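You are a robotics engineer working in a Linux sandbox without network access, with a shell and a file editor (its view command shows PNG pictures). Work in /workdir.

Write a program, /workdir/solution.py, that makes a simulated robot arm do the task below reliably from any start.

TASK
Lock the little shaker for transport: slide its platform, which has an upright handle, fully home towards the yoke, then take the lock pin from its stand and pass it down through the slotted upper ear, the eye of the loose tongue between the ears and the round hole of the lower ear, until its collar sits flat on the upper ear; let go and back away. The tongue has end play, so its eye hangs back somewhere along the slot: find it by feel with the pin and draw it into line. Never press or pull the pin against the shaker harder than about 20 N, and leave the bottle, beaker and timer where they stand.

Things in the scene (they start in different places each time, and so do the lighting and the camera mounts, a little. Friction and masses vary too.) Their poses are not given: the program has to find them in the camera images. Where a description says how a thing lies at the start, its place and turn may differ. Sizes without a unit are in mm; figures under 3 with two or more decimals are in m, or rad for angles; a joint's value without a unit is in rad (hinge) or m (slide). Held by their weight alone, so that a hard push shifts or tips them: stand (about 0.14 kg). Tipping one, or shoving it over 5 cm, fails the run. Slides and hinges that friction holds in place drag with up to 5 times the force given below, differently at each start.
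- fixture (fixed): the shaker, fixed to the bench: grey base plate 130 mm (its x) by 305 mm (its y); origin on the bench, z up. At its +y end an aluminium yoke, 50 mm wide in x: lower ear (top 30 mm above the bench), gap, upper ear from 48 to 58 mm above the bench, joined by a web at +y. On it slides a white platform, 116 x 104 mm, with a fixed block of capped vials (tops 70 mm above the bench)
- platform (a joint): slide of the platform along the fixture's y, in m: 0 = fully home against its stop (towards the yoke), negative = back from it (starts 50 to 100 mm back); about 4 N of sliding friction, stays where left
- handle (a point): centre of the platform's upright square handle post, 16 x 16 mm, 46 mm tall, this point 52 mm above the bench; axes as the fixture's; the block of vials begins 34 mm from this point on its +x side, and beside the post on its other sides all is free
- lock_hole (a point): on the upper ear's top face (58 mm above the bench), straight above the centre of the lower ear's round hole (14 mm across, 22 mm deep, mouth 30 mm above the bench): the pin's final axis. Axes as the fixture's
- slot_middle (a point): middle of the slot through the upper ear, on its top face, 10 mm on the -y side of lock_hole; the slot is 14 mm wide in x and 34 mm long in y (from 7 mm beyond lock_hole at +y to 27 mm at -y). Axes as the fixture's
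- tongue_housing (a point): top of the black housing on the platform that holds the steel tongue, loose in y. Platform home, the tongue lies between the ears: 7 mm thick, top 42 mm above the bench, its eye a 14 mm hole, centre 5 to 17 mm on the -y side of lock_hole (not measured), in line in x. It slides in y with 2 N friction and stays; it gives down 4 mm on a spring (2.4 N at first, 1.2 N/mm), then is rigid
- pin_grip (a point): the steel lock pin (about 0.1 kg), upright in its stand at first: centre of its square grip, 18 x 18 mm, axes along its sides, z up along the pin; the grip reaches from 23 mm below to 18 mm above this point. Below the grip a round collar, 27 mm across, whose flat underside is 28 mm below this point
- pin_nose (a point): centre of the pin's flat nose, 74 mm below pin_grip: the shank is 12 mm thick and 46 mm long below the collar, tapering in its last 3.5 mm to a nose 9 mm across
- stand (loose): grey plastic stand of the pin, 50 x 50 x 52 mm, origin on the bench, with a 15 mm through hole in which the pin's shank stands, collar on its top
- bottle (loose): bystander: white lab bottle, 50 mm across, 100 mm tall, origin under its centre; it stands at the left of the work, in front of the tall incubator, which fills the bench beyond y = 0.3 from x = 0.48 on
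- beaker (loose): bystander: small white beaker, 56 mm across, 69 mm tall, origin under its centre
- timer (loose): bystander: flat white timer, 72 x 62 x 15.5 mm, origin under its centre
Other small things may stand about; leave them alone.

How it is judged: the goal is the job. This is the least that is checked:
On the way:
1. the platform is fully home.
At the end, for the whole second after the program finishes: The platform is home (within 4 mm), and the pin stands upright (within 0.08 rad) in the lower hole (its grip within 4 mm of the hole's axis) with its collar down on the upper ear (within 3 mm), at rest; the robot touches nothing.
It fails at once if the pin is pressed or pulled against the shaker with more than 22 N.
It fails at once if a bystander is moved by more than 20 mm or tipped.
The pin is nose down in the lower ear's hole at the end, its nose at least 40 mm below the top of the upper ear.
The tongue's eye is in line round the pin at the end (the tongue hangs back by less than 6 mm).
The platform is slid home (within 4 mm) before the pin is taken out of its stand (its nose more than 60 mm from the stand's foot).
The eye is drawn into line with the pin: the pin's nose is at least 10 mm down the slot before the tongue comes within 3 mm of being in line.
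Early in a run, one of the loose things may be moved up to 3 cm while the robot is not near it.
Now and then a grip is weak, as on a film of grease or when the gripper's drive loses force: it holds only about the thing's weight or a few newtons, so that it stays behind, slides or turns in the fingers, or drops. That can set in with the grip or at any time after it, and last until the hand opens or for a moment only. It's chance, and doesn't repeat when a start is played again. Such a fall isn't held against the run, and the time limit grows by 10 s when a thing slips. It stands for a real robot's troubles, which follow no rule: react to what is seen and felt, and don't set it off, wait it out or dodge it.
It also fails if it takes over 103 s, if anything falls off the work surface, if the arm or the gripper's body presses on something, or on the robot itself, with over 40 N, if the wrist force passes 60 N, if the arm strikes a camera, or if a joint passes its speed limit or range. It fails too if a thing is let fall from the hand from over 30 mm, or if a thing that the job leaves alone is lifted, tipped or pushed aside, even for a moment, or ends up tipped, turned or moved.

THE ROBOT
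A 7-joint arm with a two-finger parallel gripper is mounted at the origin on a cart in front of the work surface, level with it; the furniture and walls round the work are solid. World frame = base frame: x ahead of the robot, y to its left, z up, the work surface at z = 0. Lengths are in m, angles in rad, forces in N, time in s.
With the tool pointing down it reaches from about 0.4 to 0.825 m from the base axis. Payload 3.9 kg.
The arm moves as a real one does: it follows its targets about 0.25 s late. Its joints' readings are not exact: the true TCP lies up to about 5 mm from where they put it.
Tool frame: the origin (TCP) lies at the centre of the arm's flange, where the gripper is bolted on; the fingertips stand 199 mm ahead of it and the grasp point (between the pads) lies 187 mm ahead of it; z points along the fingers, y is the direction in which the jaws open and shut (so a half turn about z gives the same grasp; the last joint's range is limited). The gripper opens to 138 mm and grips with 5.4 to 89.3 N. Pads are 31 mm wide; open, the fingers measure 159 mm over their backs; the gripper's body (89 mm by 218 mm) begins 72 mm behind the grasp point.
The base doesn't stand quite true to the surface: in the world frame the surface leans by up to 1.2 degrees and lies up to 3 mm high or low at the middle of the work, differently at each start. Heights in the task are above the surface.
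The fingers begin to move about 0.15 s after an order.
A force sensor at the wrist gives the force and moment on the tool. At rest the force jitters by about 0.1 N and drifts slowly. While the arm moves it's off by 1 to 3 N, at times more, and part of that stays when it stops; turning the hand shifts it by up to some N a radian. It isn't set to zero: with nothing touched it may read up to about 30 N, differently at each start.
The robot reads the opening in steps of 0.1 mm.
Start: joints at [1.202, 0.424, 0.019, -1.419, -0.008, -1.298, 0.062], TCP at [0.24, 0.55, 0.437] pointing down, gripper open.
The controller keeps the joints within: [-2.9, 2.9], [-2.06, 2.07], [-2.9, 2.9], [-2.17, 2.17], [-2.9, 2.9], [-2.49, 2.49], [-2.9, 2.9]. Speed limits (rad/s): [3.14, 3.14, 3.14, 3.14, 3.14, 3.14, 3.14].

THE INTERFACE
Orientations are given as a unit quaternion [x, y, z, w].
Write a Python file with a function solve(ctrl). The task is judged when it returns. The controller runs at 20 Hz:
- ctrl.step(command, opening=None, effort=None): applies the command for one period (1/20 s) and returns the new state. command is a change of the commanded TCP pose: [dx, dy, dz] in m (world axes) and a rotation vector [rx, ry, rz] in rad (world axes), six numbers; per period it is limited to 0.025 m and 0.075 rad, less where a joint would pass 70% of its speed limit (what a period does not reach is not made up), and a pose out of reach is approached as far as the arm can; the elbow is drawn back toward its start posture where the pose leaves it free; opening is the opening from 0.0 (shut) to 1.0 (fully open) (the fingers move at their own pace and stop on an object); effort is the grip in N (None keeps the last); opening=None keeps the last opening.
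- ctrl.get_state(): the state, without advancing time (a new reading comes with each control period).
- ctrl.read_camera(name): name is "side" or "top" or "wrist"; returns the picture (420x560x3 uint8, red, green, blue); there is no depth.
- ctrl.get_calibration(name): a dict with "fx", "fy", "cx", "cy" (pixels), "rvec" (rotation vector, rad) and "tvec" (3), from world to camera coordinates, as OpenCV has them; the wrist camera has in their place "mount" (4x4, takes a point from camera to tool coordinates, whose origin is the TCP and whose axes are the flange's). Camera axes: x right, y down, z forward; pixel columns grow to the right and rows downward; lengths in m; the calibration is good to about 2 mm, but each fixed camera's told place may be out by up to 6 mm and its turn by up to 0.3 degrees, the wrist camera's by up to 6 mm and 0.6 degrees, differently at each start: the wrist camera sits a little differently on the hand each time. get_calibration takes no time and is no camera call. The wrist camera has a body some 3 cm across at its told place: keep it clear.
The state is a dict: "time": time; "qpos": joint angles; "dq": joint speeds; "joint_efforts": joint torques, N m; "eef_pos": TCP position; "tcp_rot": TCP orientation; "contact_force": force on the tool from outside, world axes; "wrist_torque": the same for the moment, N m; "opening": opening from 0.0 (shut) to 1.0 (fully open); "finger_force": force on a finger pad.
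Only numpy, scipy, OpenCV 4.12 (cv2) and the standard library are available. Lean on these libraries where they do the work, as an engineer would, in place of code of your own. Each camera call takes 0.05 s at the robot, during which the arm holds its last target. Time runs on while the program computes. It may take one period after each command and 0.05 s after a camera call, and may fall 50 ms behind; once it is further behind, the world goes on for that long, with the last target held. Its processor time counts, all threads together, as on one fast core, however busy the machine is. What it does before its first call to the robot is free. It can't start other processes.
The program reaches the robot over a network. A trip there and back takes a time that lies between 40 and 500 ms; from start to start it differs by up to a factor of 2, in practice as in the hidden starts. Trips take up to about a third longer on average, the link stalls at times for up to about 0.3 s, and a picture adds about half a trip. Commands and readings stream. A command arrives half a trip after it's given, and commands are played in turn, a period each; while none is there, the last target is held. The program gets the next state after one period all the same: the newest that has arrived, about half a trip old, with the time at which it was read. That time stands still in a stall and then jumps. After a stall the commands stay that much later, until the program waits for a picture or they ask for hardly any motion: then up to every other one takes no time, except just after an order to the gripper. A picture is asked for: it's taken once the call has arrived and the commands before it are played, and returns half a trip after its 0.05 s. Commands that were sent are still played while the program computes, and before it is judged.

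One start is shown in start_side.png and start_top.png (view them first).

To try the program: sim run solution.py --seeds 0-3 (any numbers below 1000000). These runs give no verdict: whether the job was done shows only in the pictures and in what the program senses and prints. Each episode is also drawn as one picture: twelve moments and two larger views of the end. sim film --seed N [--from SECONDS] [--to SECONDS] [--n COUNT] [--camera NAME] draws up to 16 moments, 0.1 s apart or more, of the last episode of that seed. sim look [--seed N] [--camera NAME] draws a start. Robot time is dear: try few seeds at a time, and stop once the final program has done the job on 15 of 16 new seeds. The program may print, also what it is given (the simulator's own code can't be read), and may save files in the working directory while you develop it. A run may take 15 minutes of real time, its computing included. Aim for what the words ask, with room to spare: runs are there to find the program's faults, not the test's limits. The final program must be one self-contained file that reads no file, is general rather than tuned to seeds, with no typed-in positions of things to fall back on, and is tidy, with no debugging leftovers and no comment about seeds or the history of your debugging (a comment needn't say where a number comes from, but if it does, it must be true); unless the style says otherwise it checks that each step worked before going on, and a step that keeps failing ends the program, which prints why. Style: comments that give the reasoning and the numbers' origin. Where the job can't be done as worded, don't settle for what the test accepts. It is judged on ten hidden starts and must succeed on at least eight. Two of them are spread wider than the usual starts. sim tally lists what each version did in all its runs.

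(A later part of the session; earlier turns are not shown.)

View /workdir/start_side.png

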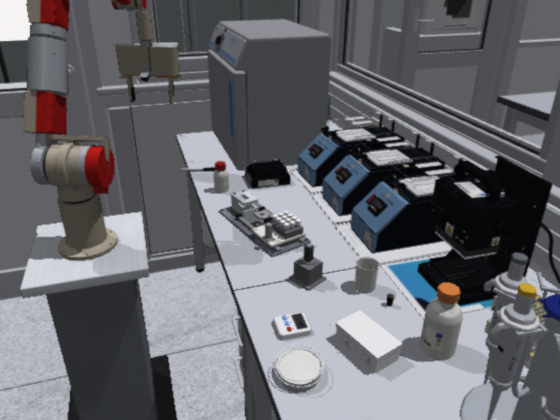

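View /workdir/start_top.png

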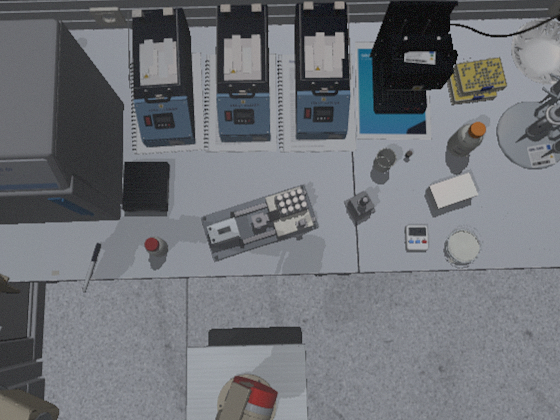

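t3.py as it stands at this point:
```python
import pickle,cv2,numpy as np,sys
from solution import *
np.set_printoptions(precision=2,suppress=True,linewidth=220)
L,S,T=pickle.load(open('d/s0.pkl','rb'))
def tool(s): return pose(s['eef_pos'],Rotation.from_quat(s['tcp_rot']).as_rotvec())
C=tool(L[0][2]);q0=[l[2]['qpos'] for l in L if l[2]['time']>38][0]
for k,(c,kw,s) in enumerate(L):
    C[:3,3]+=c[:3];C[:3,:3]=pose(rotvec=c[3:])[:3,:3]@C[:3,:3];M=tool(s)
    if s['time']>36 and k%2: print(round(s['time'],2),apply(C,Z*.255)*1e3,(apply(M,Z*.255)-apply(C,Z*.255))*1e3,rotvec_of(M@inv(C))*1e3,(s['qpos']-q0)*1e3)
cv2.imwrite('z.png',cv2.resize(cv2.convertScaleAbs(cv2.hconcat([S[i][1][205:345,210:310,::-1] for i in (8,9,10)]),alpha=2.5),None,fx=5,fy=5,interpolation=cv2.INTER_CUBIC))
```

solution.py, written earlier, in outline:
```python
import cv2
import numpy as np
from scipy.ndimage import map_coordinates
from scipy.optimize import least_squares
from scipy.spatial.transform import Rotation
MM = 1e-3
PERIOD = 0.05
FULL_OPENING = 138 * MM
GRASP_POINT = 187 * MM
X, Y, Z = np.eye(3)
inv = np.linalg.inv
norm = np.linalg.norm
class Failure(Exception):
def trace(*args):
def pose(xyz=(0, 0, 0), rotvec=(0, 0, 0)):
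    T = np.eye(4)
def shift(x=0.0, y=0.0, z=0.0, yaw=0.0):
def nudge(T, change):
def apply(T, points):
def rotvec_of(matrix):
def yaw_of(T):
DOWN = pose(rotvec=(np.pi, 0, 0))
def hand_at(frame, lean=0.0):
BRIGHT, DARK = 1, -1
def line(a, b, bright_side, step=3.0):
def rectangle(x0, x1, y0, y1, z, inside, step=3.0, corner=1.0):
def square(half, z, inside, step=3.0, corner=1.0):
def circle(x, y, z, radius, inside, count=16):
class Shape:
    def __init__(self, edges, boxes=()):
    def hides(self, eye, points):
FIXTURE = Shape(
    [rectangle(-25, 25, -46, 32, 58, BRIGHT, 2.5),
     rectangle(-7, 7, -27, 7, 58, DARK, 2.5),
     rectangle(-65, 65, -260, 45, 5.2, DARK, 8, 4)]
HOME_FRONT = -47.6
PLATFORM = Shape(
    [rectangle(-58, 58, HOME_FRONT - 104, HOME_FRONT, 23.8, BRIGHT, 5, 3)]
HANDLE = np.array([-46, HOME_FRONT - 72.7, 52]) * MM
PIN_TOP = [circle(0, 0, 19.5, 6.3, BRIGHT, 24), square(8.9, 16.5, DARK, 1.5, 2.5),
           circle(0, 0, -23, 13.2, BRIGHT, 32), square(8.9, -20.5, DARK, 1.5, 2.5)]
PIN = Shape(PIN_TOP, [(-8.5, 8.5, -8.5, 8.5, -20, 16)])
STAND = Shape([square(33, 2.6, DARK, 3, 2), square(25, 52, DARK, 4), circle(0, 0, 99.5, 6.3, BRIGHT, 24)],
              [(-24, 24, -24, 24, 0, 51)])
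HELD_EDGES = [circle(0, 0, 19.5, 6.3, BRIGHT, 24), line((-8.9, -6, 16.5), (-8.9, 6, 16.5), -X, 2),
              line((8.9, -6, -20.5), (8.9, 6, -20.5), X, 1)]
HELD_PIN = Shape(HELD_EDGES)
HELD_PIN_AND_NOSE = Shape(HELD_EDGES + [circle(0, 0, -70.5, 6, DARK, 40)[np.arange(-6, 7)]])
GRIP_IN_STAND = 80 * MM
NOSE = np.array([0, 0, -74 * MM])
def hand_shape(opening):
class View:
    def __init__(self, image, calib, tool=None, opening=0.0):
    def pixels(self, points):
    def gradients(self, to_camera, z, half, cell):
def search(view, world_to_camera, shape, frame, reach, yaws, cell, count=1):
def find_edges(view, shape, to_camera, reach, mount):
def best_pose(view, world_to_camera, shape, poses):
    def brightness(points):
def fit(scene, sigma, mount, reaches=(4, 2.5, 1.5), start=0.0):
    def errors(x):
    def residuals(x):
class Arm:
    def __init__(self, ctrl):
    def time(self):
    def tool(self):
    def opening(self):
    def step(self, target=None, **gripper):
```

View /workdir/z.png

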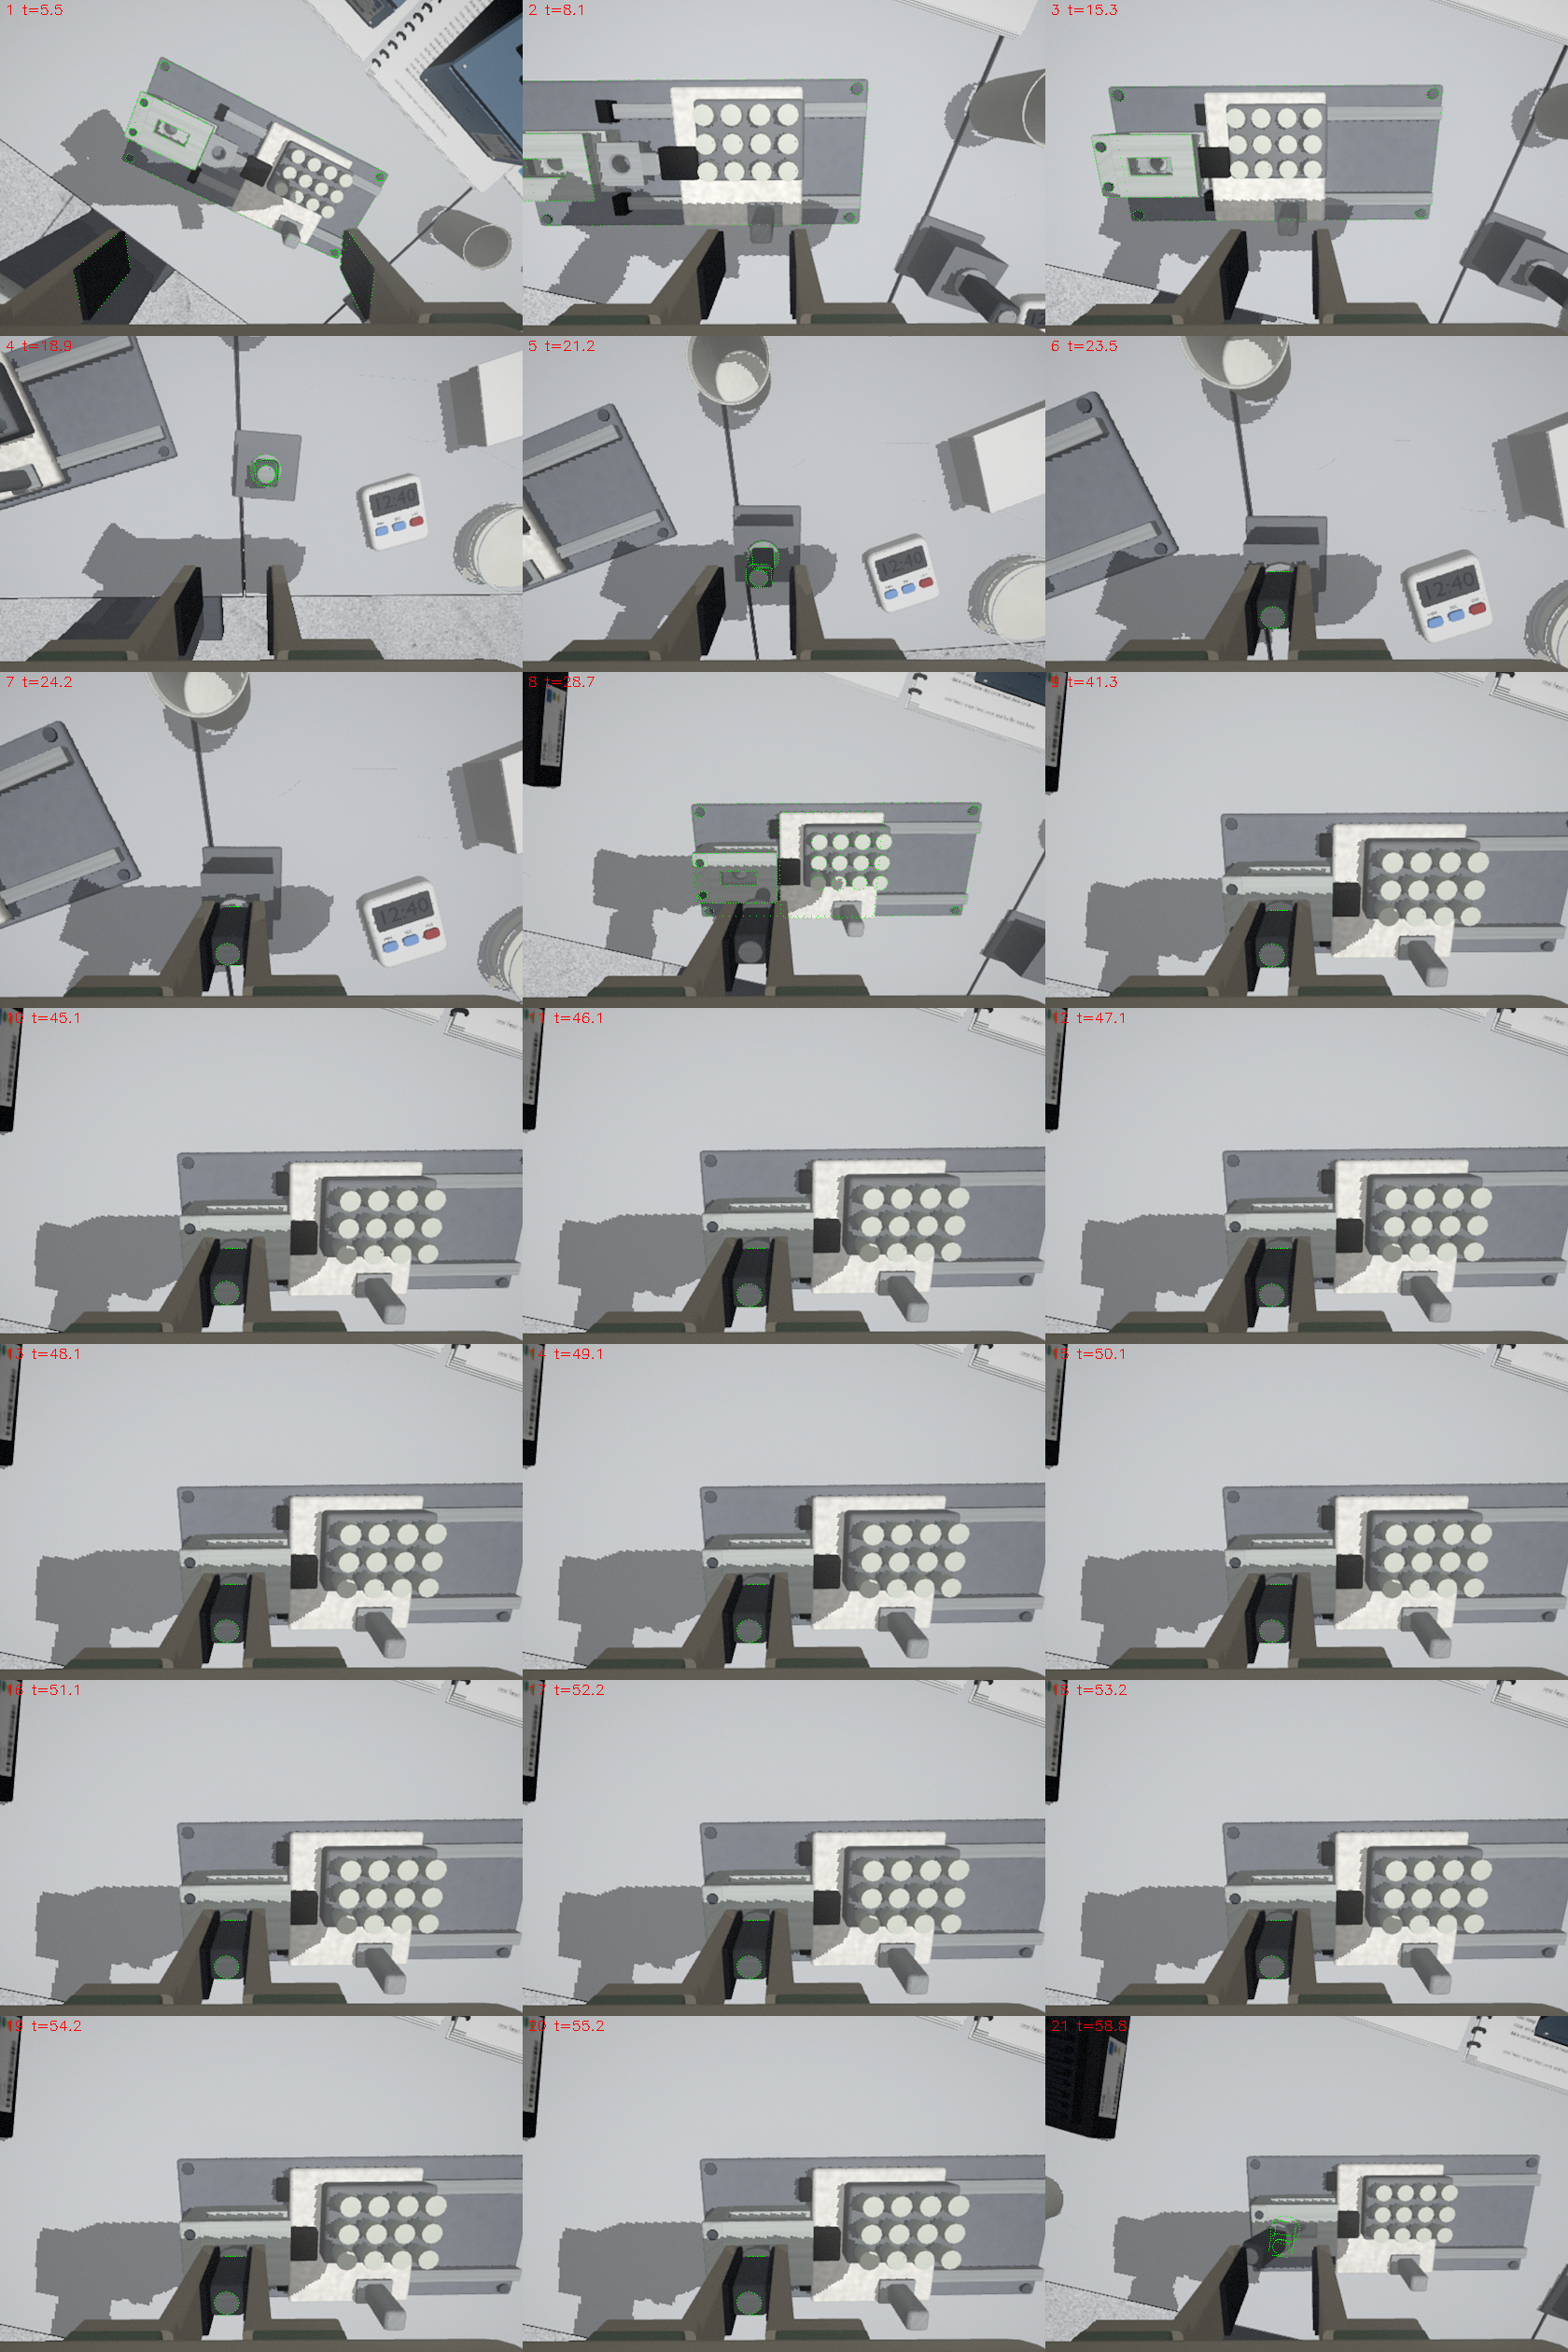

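```bash
cd /workdir; cat > t3.py <<'E'
import pickle,cv2,numpy as np,sys
from solution import *
np.set_printoptions(precision=1,suppress=True,linewidth=220)
L,S,T=pickle.load(open(f'd/s{sys.argv[1]}.pkl','rb'));a,b,n=map(float,sys.argv[2:5])
def tool(s): return pose(s['eef_pos'],Rotation.from_quat(s['tcp_rot']).as_rotvec())
C=tool(L[0][2]);s0=[l[2] for l in L if l[2]['time']>a][0]
for k,(c,kw,s) in enumerate(L):
    C[:3,3]+=c[:3];C[:3,:3]=pose(rotvec=c[3:])[:3,:3]@C[:3,:3];M=tool(s)
    if b>s['time']>a and k%n==0: print(round(s['time'],2),apply(M,Z*.25)*1e3,(apply(C,Z*.25)-apply(M,Z*.25))*1e3,(s['qpos']-s0['qpos'])*1e3,s['contact_force']-s0['contact_force'],round(s['finger_force'],1),round(s['opening']*138,1))
E
python3 t3.py 1 22.5 31 5; echo; python3 t3.py 1 40.3 46 2; sim film --seed 1 --from 54 --to 60 --n 4 --camera side
```

```text
22.72 [ 487.6 -337.7   11.4] [-7.   7.1 -6.5] [-1.2  0.1  1.8 -0.7 -1.2  0.7  1. ] [-0.   0.2 -0. ] 0.0 41.9
22.97 [ 487.6 -337.6   11.1] [-6.9  7.1 -6.2] [-2.7  0.1  4.  -1.3 -2.7  1.   2.3] [0.1 0.4 0.1] 0.0 38.9
23.22 [ 487.5 -337.7   11. ] [-6.9  7.1 -6.1] [-4.  -0.   5.9 -1.5 -4.1  1.   3.5] [-0.   0.5  1.2] 60.0 17.7
23.73 [ 487.5 -337.7   10.8] [-6.5  7.1 10.7] [-5.8 -0.1  8.6 -2.  -6.   1.2  4.9] [0.2 0.3 1.5] 17.3 18.0
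24.28 [ 486.5 -336.6   31.4] [-5.4  6.  -0.4] [ -7.3 -25.4  11.5  14.8  -8.5 -43.7   7.3] [ 0.3  0.1 -0.9] 17.3 18.0
24.52 [ 486.6 -336.7   35.5] [-5.   6.  23.8] [ -7.8 -29.7  12.1  19.5  -9.  -53.1   7.7] [ 0.3  0.5 -2.3] 17.3 18.0
24.78 [ 487.  -336.9   50.6] [-4.7  6.1 47.1] [ -8.8 -45.9  13.7  35.7 -10.5 -85.8   8.9] [ 0.4  0.9 -3.1] 17.3 18.0
25.03 [ 489.5 -338.4   85.1] [-7.   8.5 24.8] [ -10.7  -80.5   16.9   75.4  -13.5 -154.1   11.2] [ 0.6 -0.2 -1.7] 17.3 18.0
25.27 [ 489.8 -338.2  110. ] [-6.1 36.5  0.2] [ -12.5 -103.5   20.3  106.2  -15.9 -207.7   13.2] [ 0.5  0.2 -0.7] 17.3 18.0
25.53 [ 494.6 -329.2  118.8] [-8.7 84.6 -8.1] [   2.  -120.5   25.1  103.   -19.2 -211.9   21.6] [ 2.  -2.4 -0.9] 17.3 18.0
25.77 [ 493.8 -287.9  117.7] [ -4.9 115.1  -6.3] [  56.2 -153.9   35.8   47.5  -23.9 -201.1   45.3] [ 0.  -0.2 -2.9] 17.3 18.0
26.02 [ 497.3 -222.1  118.6] [ -5.3 121.6  -6.4] [ 151.2 -202.3   56.8  -24.   -32.  -183.5   93. ] [ 0.8  0.  -1.2] 17.3 18.0
26.27 [ 500.8 -149.7  119.6] [ -6.4 107.8  -6.8] [ 260.1 -242.7   85.4  -80.8  -40.3 -172.5  155.2] [ 1.4 -1.  -1.8] 17.3 18.0
26.52 [503.8 -79.7 120.3] [-8.1 68.6 -7.8] [ 370.6 -266.3  114.7 -112.4  -47.2 -169.9  218.6] [-0.  -1.2 -1.6] 17.3 18.0
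26.77 [505.6 -30.6 120.4] [-10.1  21.3 -24.5] [ 449.9 -273.9  134.2 -122.4  -50.  -169.8  264.1] [ 0.5  1.  -0.3] 17.3 18.0
27.02 [504.6 -15.7 114.7] [ -9.1   6.5 -20.6] [ 478.9 -271.1  135.2 -134.5  -51.4 -155.3  279.8] [ 0.8  1.  -0.2] 17.3 18.0
27.27 [503.3 -16.4 104. ] [-7.9  7.1 -9.9] [ 487.8 -257.3  124.6 -145.6  -51.5 -135.5  281.1] [ 0.3 -0.  -1.6] 17.3 18.0
27.52 [503.  -16.3 100.9] [-7.5  7.  -6.8] [ 496.9 -251.8  112.6 -146.7  -46.9 -130.5  278.2] [ 0.4 -0.2 -1.3] 17.3 18.0
27.78 [501.9 -15.9  99.9] [-6.5  6.6 -5.8] [ 506.2 -249.7  101.  -146.7  -41.9 -129.9  273.7] [ 0.3  0.  -1.1] 17.3 18.0
28.02 [501.  -15.8  99.3] [-5.5  6.5 -5.2] [ 513.6 -248.3   91.6 -146.7  -38.3 -129.9  270.2] [ 0.6  0.2 -1.2] 17.3 18.0
28.27 [500.2 -15.8  98.8] [-4.7  6.5 -4.7] [ 520.2 -247.1   83.  -146.7  -35.  -129.9  267. ] [ 0.8 -0.1 -1.4] 17.3 18.0
29.06 [503.  -15.7 100.3] [ -9.2  14.5 -16.2] [ 532.9 -244.8   66.6 -139.4  -29.  -129.9  261. ] [ 0.6 -0.1 -1.7] 17.3 18.0
29.32 [508.2 -13.8  99.1] [-17.5  27.7 -33.4] [ 537.5 -245.1   63.8 -142.7  -27.1 -110.9  263.7] [ 1.2 -1.1  0.5] 17.3 18.0
29.57 [501.2  -2.8  80.3] [-10.7  17.8 -15.9] [ 560.6 -244.8   58.2 -197.2  -19.7  -42.2  281.8] [ 1.2 -0.1 -2.1] 17.3 18.0
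29.82 [496.1  10.3  70.5] [-5.6  4.7 -6.2] [ 589.6 -244.8   52.9 -226.7  -14.3   -6.4  290.6] [ 0.1  0.4 -2. ] 17.3 18.0
30.08 [497.5   8.6  70.4] [-6.9  6.4 -6.1] [ 592.8 -247.1   44.7 -230.8  -11.7    4.4  290.9] [ 0.3 -0.1 -1.2] 17.3 18.0
30.32 [497.7   8.4  70.6] [-7.2  6.6 -6.3] [ 596.8 -247.4   39.  -231.    -9.2    6.1  288.8] [ 0.3  0.2 -1.4] 17.3 18.0
30.57 [497.4   8.4  70.8] [-7.3  6.6 -6.6] [ 601.2 -247.4   33.5 -231.    -6.8    6.5  286.2] [ 0.7  0.3 -1.5] 17.3 18.0
30.82 [497.1   8.5  70.9] [-7.6  6.5 -7. ] [ 605.4 -247.4   28.3 -231.    -4.6    6.8  283.9] [ 0.6  0.4 -1.5] 17.3 18.0

40.33 [494.7   9.3  32.5] [-7.7  6.3 -8.3] [0. 0. 0. 0. 0. 0. 0.] [0. 0. 0.] 17.3 18.0
40.42 [494.7   9.3  32. ] [-7.6  6.2 -8.3] [-0.   0.6 -0.1 -0.5  0.2  0.9 -0.6] [0.2 0.1 0.1] 17.3 18.0
40.52 [494.6   9.3  31.6] [-7.5  6.1 -8.3] [-0.   1.2 -0.2 -0.9  0.4  1.9 -1.1] [ 0.2  0.1 -0.2] 17.3 18.0
40.62 [494.6   9.3  31.2] [-7.5  6.1 -8.2] [-0.   1.8 -0.2 -1.4  0.6  2.9 -1.6] [ 0.4 -0.1  0.1] 17.3 18.0
40.73 [494.5   9.3  30.8] [-7.4  6.  -8.2] [-0.   2.4 -0.3 -1.8  0.8  3.8 -2. ] [ 0.2 -0.2 -0. ] 17.3 18.0
40.82 [494.6   9.3  30.5] [-7.4  5.9 -8.3] [-0.   2.8 -0.4 -2.   1.   4.6 -2.4] [0.2 0.1 1.1] 17.6 18.0
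40.93 [494.9   9.3  30.3] [-7.6  5.8 -7. ] [ 0.   3.2 -0.4 -1.9  1.2  5.4 -2.8] [-0.   0.3  3.5] 17.6 18.0
41.02 [495.1   9.4  30.2] [-7.9  5.7 -3.2] [ 0.1  3.4 -0.5 -1.9  1.4  6.2 -3.1] [-0.   0.7  5.7] 17.7 18.0
41.46 [494.4   9.2  30.1] [-7.2  6.6 -3.4] [ 0.1  3.8 -0.9 -1.5  1.6  4.  -3.6] [-0.   0.5  8.1] 17.4 18.0
41.59 [493.7   9.   30.1] [-6.5  7.2 -3.6] [ 0.1  3.8 -1.2 -1.5  1.6  2.2 -3.6] [0.3 0.6 7.3] 17.4 18.0
41.69 [493.5   9.   30.1] [-6.2  8.1 -3.9] [ 0.1  3.8 -1.2 -1.5  1.6  1.7 -3.7] [0.1 0.6 7.2] 17.3 18.0
41.8 [493.4   8.9  30.1] [-6.   9.  -4.2] [ 0.1  3.8 -1.3 -1.5  1.6  1.5 -3.7] [0.3 0.5 7.3] 17.3 18.0
41.9 [493.4   8.9  30.1] [-5.9  9.9 -4.5] [ 0.2  3.8 -1.3 -1.5  1.4  1.5 -3.7] [0.4 0.2 7.2] 17.3 18.0
42.01 [493.4   9.1  30.1] [-5.8 10.7 -4.8] [ 1.   3.9 -1.5 -1.5  1.   1.5 -2.7] [ 0.6 -0.9  7. ] 17.3 18.0
42.1 [493.5   9.1  30.1] [-5.8 11.6 -5.1] [ 1.1  3.9 -1.5 -1.5  0.9  1.7 -1.3] [ 0.5 -1.2  7.1] 17.3 18.0
42.2 [493.5   9.1  30.1] [-5.7 12.5 -5.4] [ 1.2  3.9 -1.5 -1.6  0.8  1.7  0.3] [ 0.6 -1.4  6.9] 17.3 18.0
42.3 [493.5   9.1  30.1] [-5.7 13.4 -5.8] [ 1.1  3.9 -1.5 -1.5  1.   1.7  2.1] [ 0.7 -1.1  7. ] 17.3 18.0
42.4 [493.5   9.1  30.1] [-5.6 14.3 -6.1] [ 1.2  3.9 -1.5 -1.5  0.9  1.7  3.9] [ 0.5 -1.3  7. ] 17.3 18.0
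42.51 [493.7   9.2  30.1] [-5.8 15.2 -6.4] [ 1.3  3.9 -1.5 -1.6  0.9  2.4  5.9] [ 0.6 -1.2  6.9] 17.3 18.0
42.58 [493.9   9.3  30.1] [-5.9 16.  -6.7] [ 1.4  3.9 -1.5 -1.6  0.9  2.8  7.4] [ 0.2 -1.   6.9] 17.3 18.0
42.71 [494.2   9.5  30.1] [-6.2 16.7 -7. ] [ 2.3  3.9 -1.7 -1.6  0.4  3.7  9.8] [ 0.4 -2.   6.4] 17.2 18.0
42.79 [494.4   9.6  30.2] [-6.5 17.7 -7.4] [ 3.6  3.9 -1.7 -1.7 -1.5  4.2 11.3] [ 0.2 -2.7  5.5] 17.3 18.0
42.89 [494.7   9.7  30.2] [-6.9 18.6 -7.7] [ 5.2  4.  -1.7 -1.8 -3.9  4.9 13.2] [-0.1 -2.5  4.9] 17.2 18.0
42.98 [494.9  10.4  30.2] [-7.2 19.  -8.1] [ 6.7  4.  -1.7 -1.8 -3.9  5.3 14.8] [ 0.3 -2.3  5.1] 17.3 18.0
43.09 [495.3  11.   30.1] [-7.9 19.5 -8.4] [ 8.8  4.3 -1.7 -1.6 -5.7  6.2 17.1] [ 0.1 -2.2  7.1] 17.5 18.0
43.2 [495.7  11.5  30.1] [-8.4 19.7 -8.6] [10.7  4.6 -1.8 -1.5 -6.9  7.  19.3] [ 0.1 -2.7  8.3] 17.4 18.0
43.3 [495.7  11.8  30. ] [-8.7 20.1 -8.9] [12.6  4.8 -3.2 -1.5 -6.9  7.4 21.4] [-0.3 -2.6  8.8] 17.4 18.0
43.4 [495.8  11.8  30. ] [-9.  20.6 -9.1] [14.7  5.  -5.  -1.5 -6.9  7.9 23.5] [-0.7 -3.   9.1] 17.4 18.0
43.5 [495.9  11.8  30. ] [-9.3 21.  -9.4] [16.6  5.2 -6.7 -1.5 -6.9  8.5 25.4] [-0.4 -2.9  9.5] 17.4 18.0
43.59 [496.   11.8  30. ] [-9.7 21.4 -9.6] [18.1  5.3 -8.1 -1.5 -6.9  9.1 26.9] [-0.8 -2.9  9.6] 17.3 18.0
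43.68 [496.2  11.9  30. ] [-10.1  21.8  -9.9] [19.4  5.4 -9.2 -1.5 -6.9  9.8 28.1] [-0.6 -3.2  9.5] 17.3 18.0
43.8 [496.5  11.9  30. ] [-10.7  22.2 -10.1] [ 20.9   5.5 -10.4  -1.7  -7.   11.1  29.4] [-0.1 -3.1 10.5] 17.6 18.0
43.91 [496.5  11.9  29.9] [-10.9  22.4 -10.3] [ 22.2   5.3 -11.6  -2.4  -7.   12.3  30.5] [-0.2 -3.1 12.3] 17.5 18.0
44.0 [496.5  12.   29.9] [ -9.9  18.7 -10.3] [ 23.3   5.3 -12.6  -2.8  -7.   13.1  31.3] [-0.3 -2.9 13.4] 17.5 18.0
44.1 [496.6  12.   29.9] [ -8.7  14.2 -10.3] [ 24.3   5.1 -13.3  -3.2  -7.2  14.   32.1] [-0.3 -3.4 14.7] 17.6 18.0
44.21 [496.6  12.   29.8] [ -8.8  14.1 -10.3] [ 24.9   5.1 -13.8  -3.6  -7.1  14.8  30.9] [-0.4 -2.9 15.8] 17.5 18.0
44.3 [496.6  12.   29.8] [ -8.8  14.2 -10.3] [ 24.7   5.1 -13.8  -3.6  -6.8  14.9  29.6] [-0.6 -1.9 15.6] 17.3 18.0
44.4 [496.9  11.9  29.7] [ -9.   14.2 -10.1] [ 21.    5.3 -10.7  -3.2  -6.7  14.4  24.2] [-1.7 -1.  21.4] 18.3 18.0
44.51 [497.2  12.   29.6] [ -9.4  14.1 -10.1] [17.6  5.3 -7.5 -2.8 -6.7 14.3 19.7] [-1.5 -0.6 24.5] 18.0 18.0
44.58 [497.3  12.   29.6] [ -9.4  14.1 -10. ] [16.5  5.3 -6.5 -2.7 -6.6 14.3 18. ] [-1.6 -0.9 25.1] 17.7 18.0
44.71 [497.3  12.   29.6] [-9.4 14.1 -5.7] [17.3  5.4 -7.1 -2.7 -6.8 14.4 17.4] [-1.5 -1.2 24.7] 17.3 18.0
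44.79 [497.3  12.   29.6] [-9.3 14.1 -3.3] [17.4  5.4 -7.3 -2.7 -6.7 14.4 17.9] [-1.5 -1.  25. ] 17.4 18.0
45.17 [495.5  11.7  29.8] [-7.5 14.3 -3.5] [15.4  6.  -5.9 -0.9 -6.8  6.8 17.9] [ 0.4 -1.7 18.1] 17.2 18.0
45.27 [495.5  11.8  29.8] [-7.5 14.3 -3.5] [14.6  6.  -4.9 -0.6 -6.9  6.1 18.3] [ 0.5 -1.9 17.2] 17.1 18.0
45.38 [495.5  11.7  29.8] [-7.5 14.3 -3.5] [14.5  6.1 -4.9 -0.5 -6.9  6.  18.3] [ 0.7 -2.  16.9] 17.2 18.0
45.48 [495.5  11.7  29.8] [-7.5 14.3 -3.5] [14.4  6.1 -4.9 -0.4 -6.9  5.9 18.3] [ 0.7 -1.9 16.7] 17.3 18.0
45.58 [495.5  11.7  29.8] [-7.5 14.3 -3.5] [14.5  6.1 -4.9 -0.4 -6.9  5.9 18.3] [ 0.8 -2.1 16.4] 17.3 18.0
45.66 [495.5  11.7  29.8] [-7.5 14.3 -3.5] [14.5  6.1 -4.9 -0.4 -6.9  5.8 18.3] [ 0.7 -2.1 16.3] 17.3 18.0
45.78 [495.5  11.7  29.8] [-7.5 14.3 -3.3] [14.5  6.1 -4.9 -0.4 -6.9  5.8 18.3] [ 0.8 -2.1 16.2] 17.3 18.0
picture: /workdir/pics/part_0_1.png
```

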